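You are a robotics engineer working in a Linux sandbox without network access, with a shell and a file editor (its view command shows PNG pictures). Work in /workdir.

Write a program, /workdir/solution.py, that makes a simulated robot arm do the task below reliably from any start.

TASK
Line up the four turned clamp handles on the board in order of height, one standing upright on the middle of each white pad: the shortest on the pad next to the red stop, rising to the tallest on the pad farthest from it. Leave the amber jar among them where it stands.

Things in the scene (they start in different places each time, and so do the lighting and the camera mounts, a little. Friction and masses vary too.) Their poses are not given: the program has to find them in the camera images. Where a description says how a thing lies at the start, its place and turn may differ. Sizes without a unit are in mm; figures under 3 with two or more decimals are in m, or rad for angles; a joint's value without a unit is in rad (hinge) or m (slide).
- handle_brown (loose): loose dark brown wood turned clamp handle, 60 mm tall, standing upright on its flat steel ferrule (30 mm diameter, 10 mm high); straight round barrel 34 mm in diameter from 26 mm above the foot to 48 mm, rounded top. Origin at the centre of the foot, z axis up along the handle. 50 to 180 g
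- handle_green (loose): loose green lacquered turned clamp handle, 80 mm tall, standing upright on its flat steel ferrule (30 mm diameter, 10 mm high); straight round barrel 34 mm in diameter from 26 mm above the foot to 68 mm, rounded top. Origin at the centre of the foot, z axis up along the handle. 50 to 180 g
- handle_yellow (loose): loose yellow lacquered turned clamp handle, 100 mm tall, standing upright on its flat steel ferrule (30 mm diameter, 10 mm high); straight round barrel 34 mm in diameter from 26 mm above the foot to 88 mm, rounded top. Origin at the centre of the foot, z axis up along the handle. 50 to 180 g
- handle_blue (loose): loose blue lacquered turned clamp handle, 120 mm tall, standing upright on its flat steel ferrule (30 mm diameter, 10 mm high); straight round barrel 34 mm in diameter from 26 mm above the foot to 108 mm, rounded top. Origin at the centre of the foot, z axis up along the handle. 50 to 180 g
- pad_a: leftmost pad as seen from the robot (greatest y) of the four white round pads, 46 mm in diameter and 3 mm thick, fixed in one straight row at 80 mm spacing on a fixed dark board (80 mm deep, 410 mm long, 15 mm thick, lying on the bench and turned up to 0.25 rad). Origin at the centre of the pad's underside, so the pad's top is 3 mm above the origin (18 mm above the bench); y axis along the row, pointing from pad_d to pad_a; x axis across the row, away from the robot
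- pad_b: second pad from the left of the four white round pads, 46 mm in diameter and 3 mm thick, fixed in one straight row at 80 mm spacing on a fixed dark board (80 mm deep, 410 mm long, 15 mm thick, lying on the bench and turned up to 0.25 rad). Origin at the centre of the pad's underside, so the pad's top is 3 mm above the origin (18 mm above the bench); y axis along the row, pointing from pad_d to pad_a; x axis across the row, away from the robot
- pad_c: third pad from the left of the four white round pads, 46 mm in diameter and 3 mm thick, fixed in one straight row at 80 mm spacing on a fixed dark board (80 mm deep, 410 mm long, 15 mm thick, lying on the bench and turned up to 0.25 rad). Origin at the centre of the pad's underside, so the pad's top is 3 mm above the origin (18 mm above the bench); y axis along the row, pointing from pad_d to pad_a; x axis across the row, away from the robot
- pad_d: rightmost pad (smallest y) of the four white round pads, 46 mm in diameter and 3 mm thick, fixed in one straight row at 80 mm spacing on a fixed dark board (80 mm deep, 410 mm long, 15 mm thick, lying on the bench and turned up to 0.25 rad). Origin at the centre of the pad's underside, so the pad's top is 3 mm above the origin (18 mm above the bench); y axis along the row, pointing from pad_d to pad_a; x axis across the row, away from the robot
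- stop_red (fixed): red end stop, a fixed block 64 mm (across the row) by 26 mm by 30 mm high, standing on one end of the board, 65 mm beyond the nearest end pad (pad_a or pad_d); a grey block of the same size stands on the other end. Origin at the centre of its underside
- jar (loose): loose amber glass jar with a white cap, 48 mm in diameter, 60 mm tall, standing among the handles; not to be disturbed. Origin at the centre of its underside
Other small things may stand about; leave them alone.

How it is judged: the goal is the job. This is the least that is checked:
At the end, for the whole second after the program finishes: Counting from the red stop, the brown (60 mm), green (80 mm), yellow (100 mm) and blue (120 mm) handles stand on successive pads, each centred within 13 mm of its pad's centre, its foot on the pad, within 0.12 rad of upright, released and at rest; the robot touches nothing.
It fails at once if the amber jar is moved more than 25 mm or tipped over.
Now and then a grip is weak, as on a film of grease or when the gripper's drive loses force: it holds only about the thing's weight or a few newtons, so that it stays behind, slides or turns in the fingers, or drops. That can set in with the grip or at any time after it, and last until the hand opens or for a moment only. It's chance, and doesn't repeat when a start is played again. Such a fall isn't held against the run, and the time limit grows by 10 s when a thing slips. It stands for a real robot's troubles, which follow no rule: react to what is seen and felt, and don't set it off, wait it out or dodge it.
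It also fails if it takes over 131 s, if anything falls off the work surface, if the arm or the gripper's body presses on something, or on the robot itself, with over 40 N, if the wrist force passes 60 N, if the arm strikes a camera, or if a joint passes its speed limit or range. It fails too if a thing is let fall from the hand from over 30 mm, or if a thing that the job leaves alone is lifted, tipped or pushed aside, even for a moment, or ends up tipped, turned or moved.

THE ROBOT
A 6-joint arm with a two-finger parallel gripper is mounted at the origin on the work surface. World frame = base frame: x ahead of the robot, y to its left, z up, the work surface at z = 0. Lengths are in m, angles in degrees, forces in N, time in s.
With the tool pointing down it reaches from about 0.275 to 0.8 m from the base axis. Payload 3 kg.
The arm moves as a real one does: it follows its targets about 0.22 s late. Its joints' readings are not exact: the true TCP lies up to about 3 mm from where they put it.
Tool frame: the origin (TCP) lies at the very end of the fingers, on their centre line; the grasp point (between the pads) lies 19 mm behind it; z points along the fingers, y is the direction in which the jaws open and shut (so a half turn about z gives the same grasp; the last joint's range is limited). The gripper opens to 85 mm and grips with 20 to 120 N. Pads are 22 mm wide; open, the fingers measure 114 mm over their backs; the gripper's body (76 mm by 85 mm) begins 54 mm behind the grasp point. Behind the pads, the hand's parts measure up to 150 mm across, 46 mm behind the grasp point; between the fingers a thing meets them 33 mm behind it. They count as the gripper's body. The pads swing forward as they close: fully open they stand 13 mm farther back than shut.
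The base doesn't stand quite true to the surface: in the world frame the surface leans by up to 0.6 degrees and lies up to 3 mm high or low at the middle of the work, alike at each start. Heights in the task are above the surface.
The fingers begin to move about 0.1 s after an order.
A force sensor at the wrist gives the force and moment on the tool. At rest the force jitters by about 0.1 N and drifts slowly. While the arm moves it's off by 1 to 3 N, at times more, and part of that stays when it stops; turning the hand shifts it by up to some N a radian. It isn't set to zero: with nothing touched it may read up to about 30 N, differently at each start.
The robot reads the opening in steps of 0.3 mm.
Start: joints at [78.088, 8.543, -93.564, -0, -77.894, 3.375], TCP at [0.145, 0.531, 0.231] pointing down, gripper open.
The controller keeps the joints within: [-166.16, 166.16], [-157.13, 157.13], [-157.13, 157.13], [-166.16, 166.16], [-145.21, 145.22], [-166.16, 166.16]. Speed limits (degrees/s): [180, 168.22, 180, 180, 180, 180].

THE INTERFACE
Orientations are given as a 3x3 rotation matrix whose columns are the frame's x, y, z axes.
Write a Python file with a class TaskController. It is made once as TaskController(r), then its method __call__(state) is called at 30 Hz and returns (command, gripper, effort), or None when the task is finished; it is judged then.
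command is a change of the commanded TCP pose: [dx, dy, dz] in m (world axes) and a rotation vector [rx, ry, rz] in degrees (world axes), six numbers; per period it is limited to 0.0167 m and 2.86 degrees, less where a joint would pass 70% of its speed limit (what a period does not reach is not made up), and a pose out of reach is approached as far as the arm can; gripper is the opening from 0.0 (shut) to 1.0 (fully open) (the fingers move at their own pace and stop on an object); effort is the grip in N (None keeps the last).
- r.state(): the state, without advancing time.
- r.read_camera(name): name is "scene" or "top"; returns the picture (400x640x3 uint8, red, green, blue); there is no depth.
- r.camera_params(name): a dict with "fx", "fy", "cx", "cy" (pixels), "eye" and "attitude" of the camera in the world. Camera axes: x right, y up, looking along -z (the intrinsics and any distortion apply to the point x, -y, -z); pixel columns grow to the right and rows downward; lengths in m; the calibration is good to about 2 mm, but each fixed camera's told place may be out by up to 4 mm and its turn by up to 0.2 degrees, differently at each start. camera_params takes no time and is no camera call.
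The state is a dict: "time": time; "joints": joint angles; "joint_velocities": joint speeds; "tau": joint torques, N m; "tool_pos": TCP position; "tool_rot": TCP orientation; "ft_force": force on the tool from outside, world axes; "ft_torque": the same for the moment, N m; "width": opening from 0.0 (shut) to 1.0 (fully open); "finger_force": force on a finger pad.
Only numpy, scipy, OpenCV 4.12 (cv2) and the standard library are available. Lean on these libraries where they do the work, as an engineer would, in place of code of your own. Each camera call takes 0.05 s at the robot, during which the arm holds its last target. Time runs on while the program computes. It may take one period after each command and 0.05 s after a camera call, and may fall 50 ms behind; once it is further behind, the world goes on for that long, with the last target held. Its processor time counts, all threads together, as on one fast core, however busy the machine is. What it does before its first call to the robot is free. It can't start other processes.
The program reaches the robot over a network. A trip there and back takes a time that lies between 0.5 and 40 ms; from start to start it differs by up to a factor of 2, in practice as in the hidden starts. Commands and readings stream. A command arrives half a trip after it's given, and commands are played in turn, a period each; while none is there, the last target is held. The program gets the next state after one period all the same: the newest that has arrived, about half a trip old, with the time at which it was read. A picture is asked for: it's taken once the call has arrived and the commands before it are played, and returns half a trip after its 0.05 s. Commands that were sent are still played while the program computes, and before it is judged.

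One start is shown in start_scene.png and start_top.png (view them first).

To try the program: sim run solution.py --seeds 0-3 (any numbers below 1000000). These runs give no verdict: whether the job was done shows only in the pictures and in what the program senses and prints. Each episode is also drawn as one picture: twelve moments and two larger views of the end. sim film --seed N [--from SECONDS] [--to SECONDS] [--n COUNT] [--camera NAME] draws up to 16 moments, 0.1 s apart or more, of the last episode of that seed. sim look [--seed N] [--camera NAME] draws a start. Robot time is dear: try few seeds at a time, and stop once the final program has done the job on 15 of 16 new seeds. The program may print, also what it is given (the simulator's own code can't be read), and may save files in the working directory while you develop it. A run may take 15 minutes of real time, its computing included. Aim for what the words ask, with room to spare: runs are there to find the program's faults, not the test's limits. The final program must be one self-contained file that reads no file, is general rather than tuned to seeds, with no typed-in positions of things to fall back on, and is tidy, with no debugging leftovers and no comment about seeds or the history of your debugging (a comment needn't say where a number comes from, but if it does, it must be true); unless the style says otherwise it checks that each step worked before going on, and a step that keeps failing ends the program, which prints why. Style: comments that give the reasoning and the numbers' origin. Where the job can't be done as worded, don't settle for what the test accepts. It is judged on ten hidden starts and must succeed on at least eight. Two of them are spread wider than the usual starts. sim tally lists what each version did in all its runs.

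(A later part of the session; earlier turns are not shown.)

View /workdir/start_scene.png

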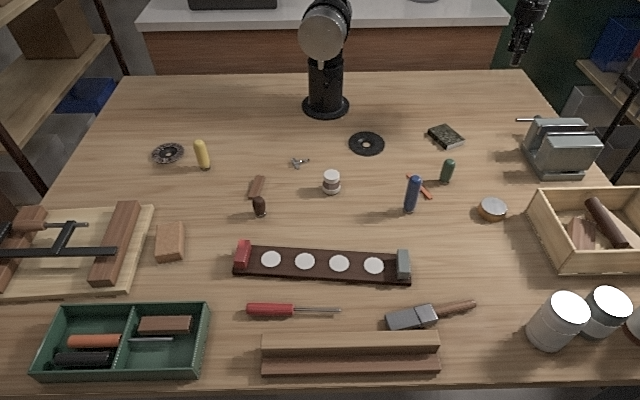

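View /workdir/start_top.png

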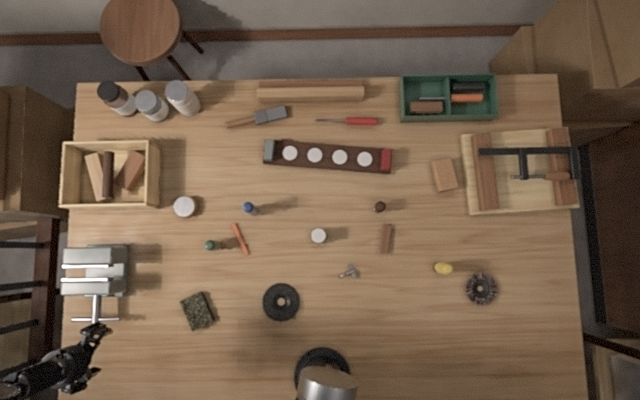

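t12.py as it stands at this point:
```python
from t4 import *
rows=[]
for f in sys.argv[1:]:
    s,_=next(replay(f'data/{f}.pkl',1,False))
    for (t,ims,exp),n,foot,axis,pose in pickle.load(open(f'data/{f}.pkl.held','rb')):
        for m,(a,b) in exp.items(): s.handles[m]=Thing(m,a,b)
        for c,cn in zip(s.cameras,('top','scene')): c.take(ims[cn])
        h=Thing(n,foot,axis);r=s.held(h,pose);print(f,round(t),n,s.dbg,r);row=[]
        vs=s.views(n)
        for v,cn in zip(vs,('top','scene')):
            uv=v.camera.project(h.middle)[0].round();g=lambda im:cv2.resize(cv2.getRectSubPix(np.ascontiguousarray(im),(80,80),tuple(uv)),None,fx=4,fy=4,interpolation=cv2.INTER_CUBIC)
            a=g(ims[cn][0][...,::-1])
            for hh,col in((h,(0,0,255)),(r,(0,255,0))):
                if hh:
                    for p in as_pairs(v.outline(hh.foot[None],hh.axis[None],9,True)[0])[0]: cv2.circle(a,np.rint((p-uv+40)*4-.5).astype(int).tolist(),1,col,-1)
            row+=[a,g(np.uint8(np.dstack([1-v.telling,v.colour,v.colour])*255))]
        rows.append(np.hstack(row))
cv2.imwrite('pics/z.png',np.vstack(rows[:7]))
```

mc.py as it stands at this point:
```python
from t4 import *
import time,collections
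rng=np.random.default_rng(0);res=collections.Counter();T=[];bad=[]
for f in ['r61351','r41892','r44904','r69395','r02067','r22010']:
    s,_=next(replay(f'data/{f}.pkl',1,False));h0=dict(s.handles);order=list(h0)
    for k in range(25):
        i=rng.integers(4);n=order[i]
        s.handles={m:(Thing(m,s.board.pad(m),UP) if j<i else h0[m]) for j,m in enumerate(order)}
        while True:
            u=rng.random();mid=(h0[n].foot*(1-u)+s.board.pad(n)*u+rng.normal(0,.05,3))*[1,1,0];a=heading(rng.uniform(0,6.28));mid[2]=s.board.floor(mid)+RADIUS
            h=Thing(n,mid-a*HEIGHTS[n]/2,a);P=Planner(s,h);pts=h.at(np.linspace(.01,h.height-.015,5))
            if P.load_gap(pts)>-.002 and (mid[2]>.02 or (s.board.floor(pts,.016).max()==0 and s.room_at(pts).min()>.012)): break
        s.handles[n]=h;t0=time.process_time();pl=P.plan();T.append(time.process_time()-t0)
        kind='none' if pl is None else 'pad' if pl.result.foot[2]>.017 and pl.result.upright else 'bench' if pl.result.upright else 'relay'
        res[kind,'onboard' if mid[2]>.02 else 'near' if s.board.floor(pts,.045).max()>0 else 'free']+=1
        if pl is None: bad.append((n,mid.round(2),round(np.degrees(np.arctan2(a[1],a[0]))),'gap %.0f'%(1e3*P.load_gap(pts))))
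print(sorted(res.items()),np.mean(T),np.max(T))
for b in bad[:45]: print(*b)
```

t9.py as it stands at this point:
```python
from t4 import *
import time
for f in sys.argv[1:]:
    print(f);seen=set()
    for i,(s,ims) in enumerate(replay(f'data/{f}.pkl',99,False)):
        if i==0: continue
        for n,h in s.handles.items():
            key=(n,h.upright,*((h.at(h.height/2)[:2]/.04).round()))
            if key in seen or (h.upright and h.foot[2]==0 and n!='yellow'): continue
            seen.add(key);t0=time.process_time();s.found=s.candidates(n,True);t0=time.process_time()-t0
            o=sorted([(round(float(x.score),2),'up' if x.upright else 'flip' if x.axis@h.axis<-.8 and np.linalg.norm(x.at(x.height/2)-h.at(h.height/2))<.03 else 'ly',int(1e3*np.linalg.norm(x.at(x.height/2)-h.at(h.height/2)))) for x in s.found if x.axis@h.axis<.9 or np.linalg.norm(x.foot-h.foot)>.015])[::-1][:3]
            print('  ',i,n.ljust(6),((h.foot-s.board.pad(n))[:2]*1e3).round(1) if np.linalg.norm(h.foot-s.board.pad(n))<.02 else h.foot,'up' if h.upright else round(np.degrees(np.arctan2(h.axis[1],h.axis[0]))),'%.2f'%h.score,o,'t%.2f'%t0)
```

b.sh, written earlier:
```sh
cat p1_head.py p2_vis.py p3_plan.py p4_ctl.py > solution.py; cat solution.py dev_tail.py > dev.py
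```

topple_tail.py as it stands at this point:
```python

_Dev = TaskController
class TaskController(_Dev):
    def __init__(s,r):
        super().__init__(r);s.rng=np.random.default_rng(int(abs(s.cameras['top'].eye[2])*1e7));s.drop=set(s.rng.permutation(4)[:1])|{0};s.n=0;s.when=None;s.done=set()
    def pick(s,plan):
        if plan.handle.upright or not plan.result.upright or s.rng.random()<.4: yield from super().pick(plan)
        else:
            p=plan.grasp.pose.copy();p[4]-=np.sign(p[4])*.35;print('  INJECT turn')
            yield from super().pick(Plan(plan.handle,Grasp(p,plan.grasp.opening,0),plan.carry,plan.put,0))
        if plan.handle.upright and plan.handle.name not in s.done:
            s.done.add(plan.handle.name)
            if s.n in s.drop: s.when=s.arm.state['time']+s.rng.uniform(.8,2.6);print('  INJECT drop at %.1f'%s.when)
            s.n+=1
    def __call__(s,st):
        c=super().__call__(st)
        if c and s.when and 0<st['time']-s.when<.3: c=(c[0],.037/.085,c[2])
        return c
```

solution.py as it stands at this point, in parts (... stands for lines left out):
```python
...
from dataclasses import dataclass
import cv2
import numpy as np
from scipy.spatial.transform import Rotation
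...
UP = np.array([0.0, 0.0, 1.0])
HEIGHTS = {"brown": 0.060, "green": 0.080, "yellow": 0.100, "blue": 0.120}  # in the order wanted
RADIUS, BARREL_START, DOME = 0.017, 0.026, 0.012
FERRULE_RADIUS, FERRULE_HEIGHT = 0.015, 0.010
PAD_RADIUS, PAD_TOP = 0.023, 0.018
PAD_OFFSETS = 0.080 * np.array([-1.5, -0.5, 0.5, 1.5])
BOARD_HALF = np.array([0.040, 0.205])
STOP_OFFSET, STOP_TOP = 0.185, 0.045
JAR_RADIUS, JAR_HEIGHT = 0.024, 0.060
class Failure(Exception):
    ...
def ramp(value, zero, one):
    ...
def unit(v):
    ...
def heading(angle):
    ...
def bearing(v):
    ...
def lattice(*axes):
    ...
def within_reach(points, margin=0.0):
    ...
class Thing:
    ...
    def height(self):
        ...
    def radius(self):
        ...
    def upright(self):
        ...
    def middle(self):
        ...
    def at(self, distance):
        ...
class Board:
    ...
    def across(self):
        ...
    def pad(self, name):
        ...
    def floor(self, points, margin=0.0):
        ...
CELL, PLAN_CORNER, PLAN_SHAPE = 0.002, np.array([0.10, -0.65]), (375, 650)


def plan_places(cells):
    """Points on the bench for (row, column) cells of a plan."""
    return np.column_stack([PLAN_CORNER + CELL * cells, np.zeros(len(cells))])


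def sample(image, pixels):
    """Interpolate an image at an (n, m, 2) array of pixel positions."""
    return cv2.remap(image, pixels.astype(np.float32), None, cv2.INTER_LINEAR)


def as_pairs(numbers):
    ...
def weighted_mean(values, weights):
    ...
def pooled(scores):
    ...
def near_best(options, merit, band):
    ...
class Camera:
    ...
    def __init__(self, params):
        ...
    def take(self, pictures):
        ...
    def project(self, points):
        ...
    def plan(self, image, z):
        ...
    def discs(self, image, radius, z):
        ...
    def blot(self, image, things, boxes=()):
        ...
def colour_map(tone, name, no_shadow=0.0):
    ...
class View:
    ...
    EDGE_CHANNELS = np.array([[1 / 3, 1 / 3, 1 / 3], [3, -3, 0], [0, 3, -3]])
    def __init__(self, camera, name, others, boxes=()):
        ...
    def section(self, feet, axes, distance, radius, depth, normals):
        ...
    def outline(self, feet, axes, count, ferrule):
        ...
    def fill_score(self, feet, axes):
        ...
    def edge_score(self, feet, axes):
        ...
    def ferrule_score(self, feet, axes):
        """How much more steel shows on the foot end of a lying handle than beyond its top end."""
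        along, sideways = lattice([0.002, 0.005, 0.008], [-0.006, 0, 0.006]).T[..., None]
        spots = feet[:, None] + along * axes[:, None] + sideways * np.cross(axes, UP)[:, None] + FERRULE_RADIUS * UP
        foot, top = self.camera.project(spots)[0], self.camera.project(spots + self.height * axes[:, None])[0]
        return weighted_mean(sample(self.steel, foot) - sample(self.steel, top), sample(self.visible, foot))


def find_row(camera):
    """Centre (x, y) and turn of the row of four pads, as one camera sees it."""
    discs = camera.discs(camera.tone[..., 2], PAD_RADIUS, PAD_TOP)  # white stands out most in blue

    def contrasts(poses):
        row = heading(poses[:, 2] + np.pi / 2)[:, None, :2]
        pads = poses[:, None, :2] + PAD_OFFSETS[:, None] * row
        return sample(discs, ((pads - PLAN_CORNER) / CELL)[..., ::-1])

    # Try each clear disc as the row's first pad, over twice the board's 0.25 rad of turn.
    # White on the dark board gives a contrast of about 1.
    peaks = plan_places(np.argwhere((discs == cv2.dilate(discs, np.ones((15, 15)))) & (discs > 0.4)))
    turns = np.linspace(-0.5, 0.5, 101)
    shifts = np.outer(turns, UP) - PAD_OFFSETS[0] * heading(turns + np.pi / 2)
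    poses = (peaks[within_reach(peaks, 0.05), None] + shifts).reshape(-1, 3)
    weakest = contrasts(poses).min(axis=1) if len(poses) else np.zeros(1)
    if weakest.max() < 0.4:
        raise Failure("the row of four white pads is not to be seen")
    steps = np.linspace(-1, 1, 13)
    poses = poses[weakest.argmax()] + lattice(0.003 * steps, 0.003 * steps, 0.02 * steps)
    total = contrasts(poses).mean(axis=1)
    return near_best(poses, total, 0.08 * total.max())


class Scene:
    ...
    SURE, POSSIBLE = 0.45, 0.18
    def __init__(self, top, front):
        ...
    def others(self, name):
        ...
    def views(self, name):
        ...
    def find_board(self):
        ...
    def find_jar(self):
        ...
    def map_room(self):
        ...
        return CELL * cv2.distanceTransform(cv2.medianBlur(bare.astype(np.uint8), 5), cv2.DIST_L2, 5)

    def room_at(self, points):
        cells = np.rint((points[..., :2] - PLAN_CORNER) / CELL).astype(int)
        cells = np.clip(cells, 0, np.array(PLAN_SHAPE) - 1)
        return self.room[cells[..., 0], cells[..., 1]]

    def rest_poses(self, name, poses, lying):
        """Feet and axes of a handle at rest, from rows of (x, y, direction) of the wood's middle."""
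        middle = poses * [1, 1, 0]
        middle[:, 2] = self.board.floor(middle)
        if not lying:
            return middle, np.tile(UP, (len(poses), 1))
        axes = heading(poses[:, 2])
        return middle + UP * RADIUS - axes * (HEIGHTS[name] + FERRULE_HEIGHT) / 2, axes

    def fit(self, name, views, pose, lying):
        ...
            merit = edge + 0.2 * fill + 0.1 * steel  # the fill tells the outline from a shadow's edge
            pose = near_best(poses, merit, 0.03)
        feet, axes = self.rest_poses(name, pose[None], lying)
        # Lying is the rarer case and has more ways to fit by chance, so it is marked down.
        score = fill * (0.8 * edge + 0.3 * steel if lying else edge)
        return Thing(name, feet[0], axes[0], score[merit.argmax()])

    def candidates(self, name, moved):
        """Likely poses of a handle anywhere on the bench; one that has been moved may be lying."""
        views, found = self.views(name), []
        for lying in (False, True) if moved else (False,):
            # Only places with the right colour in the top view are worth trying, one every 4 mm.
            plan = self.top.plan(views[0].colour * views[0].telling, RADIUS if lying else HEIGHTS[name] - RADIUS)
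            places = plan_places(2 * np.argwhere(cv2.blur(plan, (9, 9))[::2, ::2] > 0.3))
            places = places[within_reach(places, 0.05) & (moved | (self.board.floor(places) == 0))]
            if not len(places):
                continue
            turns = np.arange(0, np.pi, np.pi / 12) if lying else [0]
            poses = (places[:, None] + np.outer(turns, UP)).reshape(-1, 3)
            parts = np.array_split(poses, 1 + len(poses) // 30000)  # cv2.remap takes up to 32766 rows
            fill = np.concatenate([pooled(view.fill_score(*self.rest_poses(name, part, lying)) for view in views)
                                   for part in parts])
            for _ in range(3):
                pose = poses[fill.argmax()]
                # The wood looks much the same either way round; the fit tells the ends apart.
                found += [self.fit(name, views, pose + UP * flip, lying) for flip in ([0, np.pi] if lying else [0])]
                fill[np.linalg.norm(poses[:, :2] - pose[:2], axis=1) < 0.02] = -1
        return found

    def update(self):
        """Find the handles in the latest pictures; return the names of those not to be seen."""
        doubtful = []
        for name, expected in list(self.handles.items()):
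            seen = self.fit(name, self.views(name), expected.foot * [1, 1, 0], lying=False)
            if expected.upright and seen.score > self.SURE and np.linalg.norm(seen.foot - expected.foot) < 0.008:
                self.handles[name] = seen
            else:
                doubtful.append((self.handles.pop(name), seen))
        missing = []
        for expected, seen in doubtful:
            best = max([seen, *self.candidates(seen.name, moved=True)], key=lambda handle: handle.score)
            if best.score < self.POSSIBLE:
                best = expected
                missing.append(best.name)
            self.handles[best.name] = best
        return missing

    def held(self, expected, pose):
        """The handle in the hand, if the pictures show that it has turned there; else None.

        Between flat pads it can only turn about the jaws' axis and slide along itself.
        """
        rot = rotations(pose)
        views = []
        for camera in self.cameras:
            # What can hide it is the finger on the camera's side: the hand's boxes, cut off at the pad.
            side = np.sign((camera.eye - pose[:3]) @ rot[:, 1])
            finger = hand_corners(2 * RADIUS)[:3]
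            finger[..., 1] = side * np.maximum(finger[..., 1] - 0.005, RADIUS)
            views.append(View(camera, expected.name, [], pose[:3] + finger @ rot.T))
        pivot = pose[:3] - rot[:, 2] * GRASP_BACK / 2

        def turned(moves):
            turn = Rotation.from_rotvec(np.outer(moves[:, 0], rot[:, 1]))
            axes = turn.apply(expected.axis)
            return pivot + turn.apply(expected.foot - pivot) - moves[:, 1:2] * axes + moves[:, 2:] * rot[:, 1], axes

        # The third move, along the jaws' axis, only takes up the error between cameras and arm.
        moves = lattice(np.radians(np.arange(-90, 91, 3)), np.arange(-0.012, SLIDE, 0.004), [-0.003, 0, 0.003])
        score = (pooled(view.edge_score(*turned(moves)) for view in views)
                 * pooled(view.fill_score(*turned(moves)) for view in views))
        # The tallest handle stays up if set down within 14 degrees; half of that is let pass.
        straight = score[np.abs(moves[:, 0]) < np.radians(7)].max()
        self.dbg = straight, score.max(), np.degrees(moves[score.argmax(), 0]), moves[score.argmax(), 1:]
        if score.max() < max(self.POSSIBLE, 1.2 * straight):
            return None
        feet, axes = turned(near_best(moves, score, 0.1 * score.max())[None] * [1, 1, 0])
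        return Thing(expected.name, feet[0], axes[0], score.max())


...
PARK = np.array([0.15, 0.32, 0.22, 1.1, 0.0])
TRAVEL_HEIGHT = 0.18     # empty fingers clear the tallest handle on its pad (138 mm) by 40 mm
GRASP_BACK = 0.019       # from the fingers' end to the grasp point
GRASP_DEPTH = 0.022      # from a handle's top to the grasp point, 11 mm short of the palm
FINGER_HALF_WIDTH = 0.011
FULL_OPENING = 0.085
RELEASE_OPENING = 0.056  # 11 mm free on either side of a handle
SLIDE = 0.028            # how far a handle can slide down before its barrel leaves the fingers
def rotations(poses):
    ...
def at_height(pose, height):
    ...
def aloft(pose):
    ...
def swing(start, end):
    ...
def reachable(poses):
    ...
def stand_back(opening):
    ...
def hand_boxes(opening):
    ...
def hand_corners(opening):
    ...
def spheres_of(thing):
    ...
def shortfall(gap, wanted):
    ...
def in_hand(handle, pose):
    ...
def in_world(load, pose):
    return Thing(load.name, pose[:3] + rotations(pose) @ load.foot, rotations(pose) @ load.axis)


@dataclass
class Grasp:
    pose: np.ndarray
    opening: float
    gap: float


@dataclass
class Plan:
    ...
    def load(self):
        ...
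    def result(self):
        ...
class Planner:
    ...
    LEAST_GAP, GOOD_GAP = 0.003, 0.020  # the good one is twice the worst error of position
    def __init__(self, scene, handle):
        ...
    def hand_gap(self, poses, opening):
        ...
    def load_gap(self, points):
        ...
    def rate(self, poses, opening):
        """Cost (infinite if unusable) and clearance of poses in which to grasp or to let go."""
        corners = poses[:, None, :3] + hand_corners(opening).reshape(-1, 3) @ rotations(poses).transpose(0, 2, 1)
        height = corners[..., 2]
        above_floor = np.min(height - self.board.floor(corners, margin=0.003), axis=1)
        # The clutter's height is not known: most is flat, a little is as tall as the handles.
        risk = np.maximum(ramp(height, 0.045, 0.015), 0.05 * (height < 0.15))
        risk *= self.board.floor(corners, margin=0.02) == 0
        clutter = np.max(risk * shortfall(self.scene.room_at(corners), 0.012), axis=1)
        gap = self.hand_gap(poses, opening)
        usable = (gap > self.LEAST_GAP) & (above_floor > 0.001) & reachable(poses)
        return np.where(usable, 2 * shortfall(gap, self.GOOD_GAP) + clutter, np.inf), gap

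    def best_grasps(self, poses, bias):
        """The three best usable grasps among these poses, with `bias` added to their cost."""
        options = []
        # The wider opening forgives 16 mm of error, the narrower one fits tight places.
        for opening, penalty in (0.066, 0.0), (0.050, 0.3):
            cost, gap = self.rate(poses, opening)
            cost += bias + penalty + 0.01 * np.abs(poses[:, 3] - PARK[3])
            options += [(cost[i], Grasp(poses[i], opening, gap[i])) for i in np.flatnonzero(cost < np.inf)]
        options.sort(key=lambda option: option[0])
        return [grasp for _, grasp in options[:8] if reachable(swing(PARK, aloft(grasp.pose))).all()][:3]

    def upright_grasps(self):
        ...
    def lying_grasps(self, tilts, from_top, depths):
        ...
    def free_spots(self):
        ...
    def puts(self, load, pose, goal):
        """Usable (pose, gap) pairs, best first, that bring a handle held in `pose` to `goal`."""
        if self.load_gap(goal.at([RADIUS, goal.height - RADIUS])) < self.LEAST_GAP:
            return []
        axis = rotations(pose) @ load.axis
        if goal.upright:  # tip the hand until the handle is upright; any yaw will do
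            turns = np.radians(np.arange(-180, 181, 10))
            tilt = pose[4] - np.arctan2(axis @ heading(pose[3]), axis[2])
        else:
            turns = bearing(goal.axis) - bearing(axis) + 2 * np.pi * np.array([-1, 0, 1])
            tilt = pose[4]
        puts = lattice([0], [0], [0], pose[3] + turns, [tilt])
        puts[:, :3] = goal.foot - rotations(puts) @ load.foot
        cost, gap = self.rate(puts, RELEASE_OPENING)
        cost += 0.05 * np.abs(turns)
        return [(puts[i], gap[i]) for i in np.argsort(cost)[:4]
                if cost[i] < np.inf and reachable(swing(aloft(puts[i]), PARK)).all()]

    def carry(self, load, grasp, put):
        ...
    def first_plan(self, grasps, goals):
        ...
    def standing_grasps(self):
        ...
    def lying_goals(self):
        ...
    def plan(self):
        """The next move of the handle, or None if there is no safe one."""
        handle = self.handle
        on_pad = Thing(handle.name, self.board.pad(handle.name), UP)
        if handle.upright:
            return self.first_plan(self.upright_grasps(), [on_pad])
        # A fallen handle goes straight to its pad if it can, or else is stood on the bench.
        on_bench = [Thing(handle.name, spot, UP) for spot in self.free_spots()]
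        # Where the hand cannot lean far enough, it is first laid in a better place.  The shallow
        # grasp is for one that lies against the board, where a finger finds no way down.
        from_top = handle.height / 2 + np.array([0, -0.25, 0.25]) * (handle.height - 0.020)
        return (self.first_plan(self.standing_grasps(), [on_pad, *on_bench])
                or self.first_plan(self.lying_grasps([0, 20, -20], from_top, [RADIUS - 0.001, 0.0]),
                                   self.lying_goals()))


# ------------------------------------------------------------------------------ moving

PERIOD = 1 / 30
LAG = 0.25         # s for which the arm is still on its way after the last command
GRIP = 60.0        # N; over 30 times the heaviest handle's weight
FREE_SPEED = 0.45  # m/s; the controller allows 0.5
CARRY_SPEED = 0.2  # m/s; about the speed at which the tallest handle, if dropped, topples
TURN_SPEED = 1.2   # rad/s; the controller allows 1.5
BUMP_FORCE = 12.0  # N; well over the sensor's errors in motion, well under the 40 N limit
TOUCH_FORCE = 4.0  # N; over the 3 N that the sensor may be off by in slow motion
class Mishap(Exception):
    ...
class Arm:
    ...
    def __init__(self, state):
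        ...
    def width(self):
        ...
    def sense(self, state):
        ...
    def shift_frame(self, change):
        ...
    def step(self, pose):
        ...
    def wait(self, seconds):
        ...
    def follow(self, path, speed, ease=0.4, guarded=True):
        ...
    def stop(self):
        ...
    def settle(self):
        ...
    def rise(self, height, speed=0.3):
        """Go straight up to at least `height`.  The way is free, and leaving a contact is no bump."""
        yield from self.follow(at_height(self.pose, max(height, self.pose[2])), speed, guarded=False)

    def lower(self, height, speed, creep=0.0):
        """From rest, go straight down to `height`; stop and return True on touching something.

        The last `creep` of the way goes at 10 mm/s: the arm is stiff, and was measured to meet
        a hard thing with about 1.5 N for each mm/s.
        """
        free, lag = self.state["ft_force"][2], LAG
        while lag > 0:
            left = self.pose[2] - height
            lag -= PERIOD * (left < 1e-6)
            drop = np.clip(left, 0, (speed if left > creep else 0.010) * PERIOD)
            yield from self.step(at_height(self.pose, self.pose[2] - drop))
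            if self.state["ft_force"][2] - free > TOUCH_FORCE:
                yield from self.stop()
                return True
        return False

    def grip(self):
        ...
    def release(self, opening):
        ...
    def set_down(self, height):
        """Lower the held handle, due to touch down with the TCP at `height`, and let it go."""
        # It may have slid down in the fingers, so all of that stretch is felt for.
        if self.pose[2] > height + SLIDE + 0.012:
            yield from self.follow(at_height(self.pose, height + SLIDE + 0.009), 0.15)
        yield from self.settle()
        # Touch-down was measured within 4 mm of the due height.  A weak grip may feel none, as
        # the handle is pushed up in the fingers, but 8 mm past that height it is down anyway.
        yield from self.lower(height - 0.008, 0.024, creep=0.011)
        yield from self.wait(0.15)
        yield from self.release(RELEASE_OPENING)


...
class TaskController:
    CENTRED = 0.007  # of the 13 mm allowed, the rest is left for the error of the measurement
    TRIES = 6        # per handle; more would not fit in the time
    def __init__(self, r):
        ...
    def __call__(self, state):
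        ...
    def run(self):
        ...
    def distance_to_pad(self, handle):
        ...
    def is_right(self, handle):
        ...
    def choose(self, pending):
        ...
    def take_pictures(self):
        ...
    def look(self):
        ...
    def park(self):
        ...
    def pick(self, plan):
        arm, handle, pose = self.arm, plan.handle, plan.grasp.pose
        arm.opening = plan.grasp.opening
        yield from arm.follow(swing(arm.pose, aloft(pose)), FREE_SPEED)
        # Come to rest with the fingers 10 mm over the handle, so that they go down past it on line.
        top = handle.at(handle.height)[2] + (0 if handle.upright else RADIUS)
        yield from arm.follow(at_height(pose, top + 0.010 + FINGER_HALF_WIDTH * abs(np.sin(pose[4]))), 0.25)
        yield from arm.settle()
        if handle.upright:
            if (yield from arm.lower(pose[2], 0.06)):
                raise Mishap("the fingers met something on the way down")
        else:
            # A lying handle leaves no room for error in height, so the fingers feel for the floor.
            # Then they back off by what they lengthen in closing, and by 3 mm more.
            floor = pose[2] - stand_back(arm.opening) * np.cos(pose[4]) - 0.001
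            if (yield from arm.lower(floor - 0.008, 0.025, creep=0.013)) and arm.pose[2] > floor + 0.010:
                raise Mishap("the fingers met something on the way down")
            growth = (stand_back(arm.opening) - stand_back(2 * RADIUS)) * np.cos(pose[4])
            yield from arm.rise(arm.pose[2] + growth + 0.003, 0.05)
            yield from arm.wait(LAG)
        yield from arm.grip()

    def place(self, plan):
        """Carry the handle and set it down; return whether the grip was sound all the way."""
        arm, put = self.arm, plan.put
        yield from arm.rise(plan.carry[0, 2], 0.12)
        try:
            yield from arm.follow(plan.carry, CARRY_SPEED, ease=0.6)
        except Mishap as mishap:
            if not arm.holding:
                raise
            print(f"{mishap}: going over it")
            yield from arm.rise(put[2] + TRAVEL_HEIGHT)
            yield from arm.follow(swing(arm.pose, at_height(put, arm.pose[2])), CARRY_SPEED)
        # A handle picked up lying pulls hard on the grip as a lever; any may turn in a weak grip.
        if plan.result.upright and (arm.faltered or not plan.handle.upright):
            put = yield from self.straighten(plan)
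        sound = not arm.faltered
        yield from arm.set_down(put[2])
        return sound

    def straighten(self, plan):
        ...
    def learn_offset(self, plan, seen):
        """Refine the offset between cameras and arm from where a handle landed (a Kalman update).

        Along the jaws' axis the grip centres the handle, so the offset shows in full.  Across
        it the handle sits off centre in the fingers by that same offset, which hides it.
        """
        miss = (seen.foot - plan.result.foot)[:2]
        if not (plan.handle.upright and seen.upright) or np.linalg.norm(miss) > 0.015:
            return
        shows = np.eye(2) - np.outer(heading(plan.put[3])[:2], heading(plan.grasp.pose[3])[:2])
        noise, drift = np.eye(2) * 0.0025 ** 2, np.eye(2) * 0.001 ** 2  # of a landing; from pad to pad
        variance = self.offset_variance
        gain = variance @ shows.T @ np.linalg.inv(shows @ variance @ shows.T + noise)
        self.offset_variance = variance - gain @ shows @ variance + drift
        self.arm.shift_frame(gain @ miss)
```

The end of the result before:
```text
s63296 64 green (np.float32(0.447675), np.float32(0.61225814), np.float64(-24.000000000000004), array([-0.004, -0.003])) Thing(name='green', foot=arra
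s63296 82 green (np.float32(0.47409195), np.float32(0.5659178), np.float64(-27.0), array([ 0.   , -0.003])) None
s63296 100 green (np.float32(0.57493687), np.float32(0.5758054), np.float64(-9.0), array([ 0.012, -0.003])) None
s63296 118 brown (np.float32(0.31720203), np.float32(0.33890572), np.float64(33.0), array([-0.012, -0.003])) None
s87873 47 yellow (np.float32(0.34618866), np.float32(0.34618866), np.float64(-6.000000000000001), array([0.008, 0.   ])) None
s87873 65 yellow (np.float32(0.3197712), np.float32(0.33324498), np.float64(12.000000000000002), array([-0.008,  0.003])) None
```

```bash
cd /workdir; python3 - <<'E'
s=open('solution.py').read()
def rep(a,b):
    global s
    assert s.count(a)==1,(s.count(a),a); s=s.replace(a,b)
a=s.index("        views = []\n        for camera in self.cameras:\n            # What can hide");b=s.index("        pivot = pose[:3]")
s=s[:a]+"""        hand = pose[:3] + hand_corners(2 * RADIUS) @ rot.T
        views = [View(camera, expected.name, [], hand) for camera in self.cameras]
"""+s[b:]
rep("""        Between flat pads it can only turn about the jaws' axis and slide along itself.
""","""        Between flat pads it can only turn about the jaws' axis and slide along itself.  Only
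        the end that sticks out of the hand is judged, so the scores are small.
""")
rep("if score.max() < max(self.POSSIBLE, 1.2 * straight):","if score.max() < max(0.02, 1.3 * straight):")
rep("""        # A handle picked up lying pulls hard on the grip as a lever; any may turn in a weak grip.
        if plan.result.upright and (arm.faltered or not plan.handle.upright):
""","""        # A handle picked up lying is a lever on the grip and may have turned in it.  The brown
        # one is too short for that to matter, and it cannot be told from the dark fingers.
        if plan.result.upright and not plan.handle.upright and plan.handle.name != "brown":
""")
# ends
rep('''

def find_row(camera):''','''
    def bareness(self, middle, axis):
        """How much more the hue at a lying handle's foot end differs from the barrel's than at its top.

        The median is taken over bands across the handle, which a small highlight does not sway.
        """
        toward = unit(np.cross(axis, np.cross(self.camera.eye - middle, axis)))
        around = np.linspace(-0.75, 0.75, 7)[:, None]
        band = middle + FERRULE_RADIUS * (np.cos(around) * toward + np.sin(around) * np.cross(axis, toward))
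        ends = self.height / 2 - np.array([0.004, 0.006, 0.008])
        foot, barrel, top = (
            sample(self.camera.tone, self.camera.project(band + along[:, None, None] * axis)[0]) @ self.EDGE_CHANNELS[1:].T
            for along in (-ends, np.array([-0.01, 0.0, 0.01]), ends))
        foot, top = (np.median(np.linalg.norm(end - barrel.mean(axis=0), axis=2)) for end in (foot, top))
        return foot - top


def find_row(camera):''')
rep("""                # The wood looks much the same either way round; the fit tells the ends apart.
                found += [self.fit(name, views, pose + UP * flip, lying) for flip in ([0, np.pi] if lying else [0])]
""","""                found.append(self.fit_lying(name, views, pose) if lying else self.fit(name, views, pose, lying))
""")
rep('''    def candidates(self''','''    def fit_lying(self, name, views, pose):
        """Fit a lying handle both ways round, as the wood looks much the same, and tell its ends apart."""
        one, other = (self.fit(name, views, pose + UP * flip, lying=True) for flip in (0, np.pi))
        lead = one.score - other.score
        if np.linalg.norm(one.middle - other.middle) < 0.004:  # a highlight on the dome can pass for steel
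            lead += np.mean([view.bareness((one.middle + other.middle) / 2, one.axis) for view in views])
        return one if lead > 0 else other

    def candidates(self''')
# remembered obstacles
rep('''    def rest_poses(self''','''    def note_clutter(self, points):
        """Remember that something was felt at one of these places."""
        places = plan_places(np.argwhere(np.ones(PLAN_SHAPE)))
        distance = KDTree(points[:, :2]).query(places[:, :2], distance_upper_bound=0.15)[0]
        self.room = np.clip(distance.reshape(PLAN_SHAPE) - 0.010, 0, self.room)

    def rest_poses(self''')
a=s.index('    def note_clutter');b=s.index('    def rest_poses(self')
s=s[:a]+'''    def note_clutter(self, points):
        """Remember that something was felt at one of these places, give or take 10 mm."""
        bare = np.uint8(self.room > 0)
        for row, column in plan_cells(points).tolist():
            cv2.circle(bare, (column, row), round(0.010 / CELL), 0, cv2.FILLED)
        self.room = CELL * cv2.distanceTransform(bare, cv2.DIST_L2, 5)

'''+s[b:]
rep("""        cells = np.rint((points[..., :2] - PLAN_CORNER) / CELL).astype(int)
        cells = np.clip(cells, 0, np.array(PLAN_SHAPE) - 1)
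""","""        cells = plan_cells(points)
""")
rep('''def sample(image''','''def plan_cells(points):
    cells = np.rint((points[..., :2] - PLAN_CORNER) / CELL).astype(int)
    return np.clip(cells, 0, np.array(PLAN_SHAPE) - 1)


def sample(image''')
rep("""    opening: float
    gap: float

""","""    opening: float
    gap: float
    cost: float

""")
rep("""            options += [(cost[i], Grasp(poses[i], opening, gap[i])) for i in np.flatnonzero(cost < np.inf)]
        options.sort(key=lambda option: option[0])
        return [grasp for _, grasp in options[:8] if""","""            options += [Grasp(poses[i], opening, gap[i], cost[i]) for i in np.flatnonzero(cost < np.inf)]
        options.sort(key=lambda grasp: grasp.cost)
        return [grasp for grasp in options[:8] if""")
rep("""        # The clutter's height is not known: most is flat, a little is as tall as the handles.
        risk = np.maximum(ramp(height, 0.045, 0.015), 0.05 * (height < 0.15))
""","""        # The clutter's height is not known: most is flat, a little is as tall as the handles.
        risk = np.interp(height, [0.010, 0.020, 0.045, 0.150], [2.0, 0.6, 0.05, 0.0])
""")
a=s.index("        # A fallen handle goes straight to its pad");b=s.index("# ------------------------------------------------------------------------------ moving")
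s=s[:a]+'''        # A fallen handle goes straight to its pad if it can, or else is stood on the bench.
        on_bench = [Thing(handle.name, spot, UP) for spot in self.free_spots()]
        direct = self.first_plan(self.standing_grasps(), [on_pad, *on_bench])
        if direct and direct.grasp.cost < 1:
            return direct
        # Where the hand has no room to lean, the handle is first laid in a better place.  The
        # shallow grasp is for one that lies against something, so that a finger cannot go down.
        from_top = handle.height / 2 + np.array([0, -0.25, 0.25]) * (handle.height - 0.020)
        detour = self.first_plan(self.lying_grasps([0, 20, -20], from_top, [RADIUS - 0.001, 0.0]), self.lying_goals())
        return min(filter(None, [direct, detour]), key=lambda plan: plan.grasp.cost, default=None)


'''+s[b:]
rep("""        # Touch-down was measured within 4 mm of the due height.  A weak grip may feel none, as
        # the handle is pushed up in the fingers, but 8 mm past that height it is down anyway.
        yield from self.lower(height - 0.008, 0.024, creep=0.011)
""","""        # Touch-down was measured within 4 mm of the due height.  A weak grip may feel none, as
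        # the handle is pushed up in the fingers, but 8 mm past that height it is down anyway.
        yield from self.lower(height - 0.008, 0.018, creep=0.012)
""")
rep("""        The last `creep` of the way goes at 10 mm/s: the arm is stiff, and was measured to meet
        a hard thing with about 1.5 N for each mm/s.""","""        The last `creep` of the way goes at 10 mm/s: the arm is stiff, and was measured to meet
        a hard thing with 1.5 to 2.5 N for each mm/s.""")
a=s.index("        if handle.upright:\n            if (yield from arm.lower(pose[2], 0.06))");b=s.index("        yield from arm.rise(plan.carry[0, 2], 0.12)")
s=s[:a]+'''        if not handle.upright:
            yield from self.feel_for_floor(plan)
        elif (yield from arm.lower(pose[2], 0.06)):
            raise Mishap("the fingers met something on the way down")
        yield from arm.grip()

    def feel_for_floor(self, plan):
        """Take the fingers down around a lying handle, which leaves no room for error in height.

        They go down until they touch, then back off by what they lengthen in closing and 3 mm
        more.  A shallow grasp, whose fingers end level with the handle's axis, only touches if
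        the board is there.
        """
        arm, pose = self.arm, plan.grasp.pose
        growth = (stand_back(arm.opening) - stand_back(2 * RADIUS)) * np.cos(pose[4])
        touch = pose[2] - growth - 0.003
        shallow = pose[2] > plan.handle.foot[2] - 0.001
        touched = yield from arm.lower(pose[2] - 0.002 if shallow else touch - 0.008, 0.018, creep=0.014)
        if touched and arm.pose[2] > touch + 0.009:
            self.scene.note_clutter(pose[:3] + hand_corners(arm.opening)[0] @ rotations(pose).T)
            raise Mishap("the fingers met something on the way down")
        if touched:
            yield from arm.rise(arm.pose[2] + growth + 0.003, 0.05)
            yield from arm.wait(LAG)

    def place(self, plan):
        """Carry the handle and set it down; return whether the grip was sound all the way."""
        arm, put = self.arm, plan.put
        floor_error = arm.pose[2] - plan.grasp.pose[2]  # as far as it was felt at the pick
'''+s[b:]
rep("yield from arm.set_down(put[2])","yield from arm.set_down(put[2] + floor_error)")
rep("""        if not (plan.handle.upright and seen.upright) or np.linalg.norm(miss) > 0.015:
            return
""","""        # One that stood half on a pad was leaning, and a far miss has some other cause.
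        stood_flat = plan.handle.foot[2] == 0 or self.distance_to_pad(plan.handle) < 0.010
        if not (plan.handle.upright and stood_flat and seen.upright) or np.linalg.norm(miss) > 0.015:
            return
""")
open('solution.py','w').write(s)
t=open('topple_tail.py').read().replace("plan.grasp.opening,0)","plan.grasp.opening,0,0)").replace("s.rng.random()<.4","s.rng.random()<.5 or plan.handle.name in s.turned").replace("print('  INJECT turn')","print('  INJECT turn');s.turned.add(plan.handle.name)").replace("s.done=set()","s.done=set();s.turned=set()").replace("s.drop=set(s.rng.permutation(4)[:1])|{0}","s.drop=set(s.rng.permutation(4)[:1])")
open('topple_tail.py','w').write(t)
E
sh b.sh; python3 t12.py s63296 s87873 | cut -c1-170; python3 mc.py | head -1; OLD=1 python3 t9.py r4 s63296 s87873 s53380| grep -v " up "
```

```text
s63296 64 green (np.float32(0.07049278), np.float32(0.11591156), np.float64(-27.0), array([-0.004, -0.003])) Thing(name='green', foot=array([0.557, 0.189, 0.064]), axis=a
s63296 82 green (np.float32(0.046714798), np.float32(0.077087104), np.float64(-27.0), array([ 0.02 , -0.003])) Thing(name='green', foot=array([0.555, 0.196, 0.051]), axis
s63296 100 green (np.float32(0.17845877), np.float32(0.17845877), np.float64(-6.000000000000001), array([ 0.016, -0.003])) None
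s63296 118 brown (np.float32(0.0016067349), np.float32(0.0016067349), np.float64(-3.0000000000000004), array([0.024, 0.003])) None
s87873 47 yellow (np.float32(0.03552942), np.float32(0.0916976), np.float64(-29.999999999999996), array([ 0.008, -0.003])) Thing(name='yellow', foot=array([ 0.585, -0.042
s87873 65 yellow (np.float32(0.03175265), np.float32(0.034051176), np.float64(-9.0), array([-0.012,  0.003])) None
[(('none', 'free'), 2), (('none', 'near'), 5), (('none', 'onboard'), 3), (('pad', 'free'), 33), (('pad', 'near'), 2), (('pad', 'onboard'), 25), (('relay', 'free'), 30), (('relay', 'near'), 18), (('relay', 'onboard'), 32)] 0.05622094002000007 0.2869742730000002
r4
   1 blue   [0.526 0.275 0.017] -98 0.60 [(0.51, 'flip', 3), (0.22, 'up', 57), (0.18, 'up', 46)] t0.59
   1 brown  [0.408 0.36  0.017] 122 0.42 [(0.29, 'up', 13), (0.25, 'flip', 18), (0.22, 'ly', 34)] t0.56
   13 blue   [-2.8  5. ] -98 0.56 [(0.18, 'ly', 39), (0.15, 'up', 52), (0.12, 'up', 61)] t0.60
s63296
   3 green  [ 0.66  -0.076  0.017] 12 0.51 [(0.36, 'flip', 8), (0.34, 'up', 25), (0.24, 'up', 25)] t0.52
   7 green  [0.518 0.246 0.017] 121 0.55 [(0.15, 'up', 28), (0.15, 'up', 26), (0.14, 'up', 34)] t0.52
s87873
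   3 yellow [ 0.398 -0.347  0.017] 111 0.50 [(0.2, 'flip', 7), (0.14, 'up', 50), (0.14, 'ly', 21)] t0.53
   5 yellow [ 0.641 -0.096  0.017] -25 0.42 [(0.17, 'up', 35), (0.16, 'up', 39), (0.15, 'up', 34)] t0.53
s53380
   1 blue   [ 0.73  -0.1    0.017] -78 0.59 [(0.17, 'ly', 32), (0.1, 'up', 53), (0.09, 'up', 57)] t0.54
```

```bash
cd /workdir; python3 - <<'E'
s=open('solution.py').read()
def rep(a,b):
    global s
    assert s.count(a)==1,(s.count(a),a); s=s.replace(a,b)
a=s.index('    def fit_lying');b=s.index('    def candidates(self')
s=s[:a]+'''    def right_way_round(self, handle, views):
        """The lying handle or its reverse.  Their scores can mislead: a highlight passes for steel."""
        middle = handle.at((handle.height + FERRULE_HEIGHT) / 2)
        reverse = self.fit(handle.name, views, np.append(middle[:2], bearing(-handle.axis)), lying=True)
        lead = handle.score - reverse.score
        if np.linalg.norm(handle.middle - reverse.middle) < 0.004:  # else they mean different ends
            lead += np.mean([view.bareness((handle.middle + reverse.middle) / 2, handle.axis) for view in views])
        return handle if lead > 0 else reverse

'''+s[b:]
rep("""                found.append(self.fit_lying(name, views, pose) if lying else self.fit(name, views, pose, lying))
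""","""                found += [self.fit(name, views, pose + UP * flip, lying) for flip in ([0, np.pi] if lying else [0])]
""")
rep("""                missing.append(best.name)
""","""                missing.append(best.name)
            elif not best.upright:
                best = self.right_way_round(best, self.views(best.name))
""")
rep("""        axes = heading(poses[:, 2])
        return middle + UP * RADIUS - axes * (HEIGHTS[name] + FERRULE_HEIGHT) / 2, axes
""","""        # An end that is over the board rests on it; with its middle there the whole handle does.
        axes, height = heading(poses[:, 2]), HEIGHTS[name]
        feet = middle + UP * RADIUS - axes * (height + FERRULE_HEIGHT) / 2
        foot_lift, top_lift = (np.maximum(self.board.floor(feet + axes * along) - middle[:, 2], 0)
                               for along in (0.004, height - DOME))
        return feet + np.outer(foot_lift, UP), unit(axes + np.outer((top_lift - foot_lift) / height, UP))
""")
rep("""        if goal.upright:  # tip the hand until the handle is upright; any yaw will do
            turns = np.radians(np.arange(-180, 181, 10))
            tilt = pose[4] - np.arctan2(axis @ heading(pose[3]), axis[2])
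        else:
            turns = bearing(goal.axis) - bearing(axis) + 2 * np.pi * np.array([-1, 0, 1])
            tilt = pose[4]
""","""        lean = np.arctan2(axis @ heading(pose[3]), axis[2])  # the handle's, in the sense of the hand's tilt
        if goal.upright:  # any yaw will do
            turns, tilt = np.radians(np.arange(-180, 181, 10)), pose[4] - lean
        else:
            turns = bearing(goal.axis) - bearing(axis) + 2 * np.pi * np.array([-1, 0, 1])
            tilt = pose[4] - lean + np.sign(lean) * np.pi / 2
""")
rep("shallow = pose[2] > plan.handle.foot[2] - 0.001","shallow = pose[2] > plan.handle.middle[2] - 0.002")
open('solution.py','w').write(s)
E
sh b.sh;  OLD=1 python3 t9.py r4 s63296 s87873 r41892 r44904| grep -v " up "; sim run top.py --seeds 16,17,20,21 | grep -v drawn
```

```text
r4
   1 blue   [0.512 0.155 0.017] 84 0.55 [(0.6, 'flip', 0), (0.42, 'flip', 5), (0.34, 'flip', 16)] t0.58
   1 brown  [0.408 0.36  0.017] 122 0.42 [(0.29, 'up', 13), (0.25, 'flip', 18), (0.24, 'flip', 4)] t0.56
   13 blue   [-2.8  5. ] -98 0.56 [(0.36, 'flip', 3), (0.32, 'flip', 21), (0.18, 'ly', 39)] t0.61
s63296
   3 green  [ 0.66  -0.076  0.017] 12 0.51 [(0.43, 'flip', 2), (0.36, 'flip', 8), (0.34, 'up', 25)] t0.52
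   7 green  [0.518 0.246 0.017] 121 0.55 [(0.3, 'flip', 4), (0.3, 'flip', 3), (0.24, 'flip', 22)] t0.53
s87873
   3 yellow [ 0.398 -0.347  0.017] 111 0.50 [(0.28, 'flip', 4), (0.2, 'flip', 7), (0.19, 'ly', 19)] t0.56
   5 yellow [ 0.643 -0.094  0.035] -27 0.44 [(0.28, 'flip', 18), (0.18, 'flip', 5), (0.17, 'up', 26)] t0.53
r41892
   1 blue   [0.525 0.026 0.017] -100 0.67 [(0.36, 'flip', 1), (0.32, 'flip', 3), (0.23, 'up', 55)] t0.54
   1 brown  [0.346 0.399 0.017] 121 0.42 [(0.26, 'up', 13), (0.23, 'flip', 15), (0.22, 'flip', 11)] t0.54
r44904
   1 yellow [0.419 0.217 0.017] 155 0.29 [(0.2, 'ly', 7), (0.18, 'flip', 17), (0.12, 'up', 42)] t0.54
seed 16: ran (104.15 s, 2.79 s of it while the program computed)
  peaks (forces smoothed over 0.04 s; joint_speed as a share of its limit): {'wrist_N': 35.94, 'joint_speed': 0.68}
  printed:
      t1.3 [('bl', 0.68), ('ye', 0.41), ('gr', 0.54), ('br', 0.6)]
         plan blue gap 31 0.066 [0.428 0.014 0.079] [62.  0.] [62.  0.] lift 55 to [0.567 0.039 0.018] True
    14 s: the blue handle stands 1.6 mm from its pad's centre
      t13.9 [('bl', 0.65), ('ye', 0.55), ('gr', 0.54), ('br', 0.7)]
         plan yellow gap 22 0.066 [ 0.351 -0.233  0.059] [66.  0.] [66.  0.] lift 105 to [ 0.56  -0.041  0.018] True
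    29 s: the yellow handle stands 0.5 mm from its pad's centre
      t28.8 [('bl', 0.65), ('ye', 0.66), ('gr', 0.54), ('br', 0.73)]
         plan green gap 21 0.066 [0.439 0.318 0.039] [56.  0.] [66.  0.] lift 55 to [ 0.554 -0.12   0.018] True
      INJECT drop at 35.0
    the green handle: it slipped out of the fingers
    38 s: the green handle lies 324.0 mm from its pad's centre
      t38.3 [('bl', 0.65), ('ye', 0.66), ('br', 0.72), ('gr', 0.59, [0.365, 0.136, 0.017], -140)]
         plan green gap 79 0.066 [0.365 0.136 0.001] [40. -0.] [-75.   0.] lift 55 to [0.39  0.061 0.017] False
    56 s: the green handle lies 243.1 mm from its pad's centre
      t55.9 [('bl', 0.65), ('ye', 0.66), ('br', 0.72), ('gr', 0.61, [0.379, 0.1, 0.017], 113)]
         plan green gap 36 0.066 [0.38  0.099 0.009] [113.  45.] [113. -45.] lift 55 to [ 0.554 -0.12   0.018] True
      INJECT turn
        held (np.float32(0.098903574), np.float32(0.11591092), np.float64(-9.0), array([-0.004, -0.003]))
    74 s: the green handle lies 192.7 mm from its pad's centre
      t74.1 [('bl', 0.66), ('ye', 0.67), ('br', 0.72), ('gr', 0.61, [0.756, -0.17, 0.017], -77)]
         plan green gap 41 0.066 [ 0.756 -0.17   0.017] [103.  -0.] [-111.    0.] lift 55 to [ 0.666 -0.297  0.017] False
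    the green handle: the fingers met something on the way down
    84 s: the green handle lies 192.6 mm from its pad's centre
      t84.1 [('bl', 0.64), ('ye', 0.67), ('br', 0.73), ('gr', 0.62, [0.756, -0.17, 0.017], -77)]
         plan green gap 39 0.066 [ 0.756 -0.17   0.017] [103.  -0.] [-112.    0.] lift 55 to [ 0.665 -0.317  0.017] False
    the green handle: the fingers met something on the way down
    93 s: the green handle lies 192.7 mm from its pad's centre
      t93.2 [('bl', 0.65), ('ye', 0.66), ('br', 0.73), ('gr', 0.62, [0.756, -0.17, 0.017], -77)]
         plan green gap 39 0.066 [ 0.756 -0.17   0.017] [103.  -0.] [-112.    0.] lift 55 to [ 0.665 -0.317  0.017] False
    the green handle: the fingers met something on the way down
    102 s: the green handle lies 192.7 mm from its pad's centre
      t102.3 [('bl', 0.64), ('ye', 0.66), ('br', 0.73), ('gr', 0.62, [0.756, -0.17, 0.017], -77)]
         plan green gap 39 0.066 [ 0.756 -0.17   0.017] [103.  -0.] [-112.    0.] lift 55 to [ 0.665 -0.317  0.017] False
    giving up: the green handle is still not right after 6 tries
    data/s85938.pkl
seed 17: ran (58.18 s, 1.15 s of it while the program computed)
  peaks (forces smoothed over 0.04 s; joint_speed as a share of its limit): {'wrist_N': 21.11, 'joint_speed': 0.5}
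  printed:
      t1.3 [('bl', 0.59), ('ye', 0.54), ('gr', 0.39), ('br', 0.38)]
         plan blue gap 31 0.066 [0.476 0.135 0.079] [96.  0.] [96.  0.] lift 55 to [ 0.584 -0.188  0.018] True
    15 s: the blue handle stands 0.4 mm from its pad's centre
      t15.3 [('bl', 0.62), ('ye', 0.51), ('br', 0.54), ('gr', 0.39)]
         plan yellow gap 26 0.066 [ 0.459 -0.22   0.059] [84.  0.] [84.  0.] lift 55 to [ 0.589 -0.108  0.018] True
      INJECT drop at 23.2
    27 s: the yellow handle stands 1.1 mm from its pad's centre
      t26.8 [('bl', 0.65), ('ye', 0.59), ('br', 0.53), ('gr', 0.38)]
         plan green gap 23 0.066 [0.51  0.276 0.039] [98.  0.] [98.  0.] lift 55 to [ 0.594 -0.029  0.018] True
    40 s: the green handle stands 1.6 mm from its pad's centre
      t40.5 [('bl', 0.65), ('ye', 0.56), ('br', 0.53), ('gr', 0.55)]
         plan brown gap 25 0.066 [ 0.34  -0.332  0.019] [86.  0.] [86.  0.] lift 105 to [0.599 0.051 0.018] True
    57 s: the brown handle stands 1.8 mm from its pad's centre
    done: the four handles stand on their pads in order
    data/s53380.pkl
seed 20: ran (68.96 s, 0.89 s of it while the program computed)
  peaks (forces smoothed over 0.04 s; joint_speed as a share of its limit): {'wrist_N': 18.56, 'joint_speed': 0.47}
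  printed:
      t1.3 [('bl', 0.49), ('ye', 0.46), ('gr', 0.56), ('br', 0.57)]
         plan blue gap 31 0.066 [ 0.358 -0.406  0.079] [81.  0.] [81.  0.] lift 55 to [ 0.682 -0.156  0.018] True
    17 s: the blue handle stands 2.7 mm from its pad's centre
      t16.9 [('bl', 0.64), ('ye', 0.54), ('gr', 0.56), ('br', 0.63)]
         plan yellow gap 25 0.066 [ 0.425 -0.091  0.059] [88.  0.] [88.  0.] lift 55 to [ 0.681 -0.076  0.018] True
    the grip is weak: taking it anew
    31 s: the yellow handle stands 2.3 mm from its pad's centre
      t31.4 [('bl', 0.62), ('ye', 0.59), ('gr', 0.56), ('br', 0.63)]
         plan green gap 27 0.066 [0.363 0.335 0.039] [83.  0.] [83.  0.] lift 55 to [0.68  0.004 0.018] True
    45 s: the green handle stands 2.7 mm from its pad's centre
      t45.2 [('bl', 0.62), ('ye', 0.57), ('gr', 0.6), ('br', 0.63)]
         plan brown gap 27 0.066 [0.552 0.046 0.019] [85.  0.] [85.  0.] lift 55 to [0.679 0.084 0.018] True
      INJECT drop at 51.3
    the brown handle: it slipped out of the fingers
    54 s: the brown handle stands 107.2 mm from its pad's centre
      t54.4 [('bl', 0.62), ('ye', 0.58), ('gr', 0.59), ('br', 0.58)]
         plan brown gap 18 0.066 [0.577 0.051 0.019] [85.  0.] [85.  0.] lift 55 to [0.679 0.084 0.018] True
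    67 s: the brown handle stands 2.3 mm from its pad's centre
    done: the four handles stand on their pads in order
    data/s85504.pkl
seed 21: ran (59.12 s, 1.21 s of it while the program computed)
  peaks (forces smoothed over 0.04 s; joint_speed as a share of its limit): {'wrist_N': 15.55, 'joint_speed': 0.39}
  printed:
      t1.3 [('bl', 0.47), ('ye', 0.5), ('gr', 0.56), ('br', 0.62)]
         plan blue gap 27 0.066 [0.496 0.366 0.079] [76.  0.] [76.  0.] lift 55 to [ 0.637 -0.146  0.018] True
    17 s: the blue handle stands 2.2 mm from its pad's centre
      t16.6 [('bl', 0.64), ('ye', 0.51), ('gr', 0.55), ('br', 0.64)]
         plan yellow gap 27 0.066 [0.544 0.22  0.059] [72.  0.] [72.  0.] lift 55 to [ 0.653 -0.068  0.018] True
    30 s: the yellow handle stands 1.1 mm from its pad's centre
      t30.2 [('bl', 0.63), ('ye', 0.55), ('gr', 0.55), ('br', 0.64)]
         plan green gap 23 0.066 [ 0.563 -0.038  0.039] [-24.   0.] [-84.   0.] lift 55 to [0.67  0.011 0.018] True
      INJECT drop at 36.3
    the green handle: it slipped out of the fingers
    41 s: the green handle lies 141.5 mm from its pad's centre
      t40.5 [('bl', 0.64), ('ye', 0.51), ('br', 0.65), ('gr', 0.52, [0.56, 0.03, 0.017], 37)]
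         plan brown gap 32 0.066 [ 0.43  -0.391  0.019] [68.  0.] [68.  0.] lift 105 to [0.686 0.089 0.018] True
    57 s: the brown handle stands 2.1 mm from its pad's centre
      t57.4 [('bl', 0.64), ('ye', 0.51), ('br', 0.49), ('gr', 0.52, [0.56, 0.03, 0.017], 37)]
    giving up: no safe way to move the green handle
    data/s80678.pkl
4 run
```

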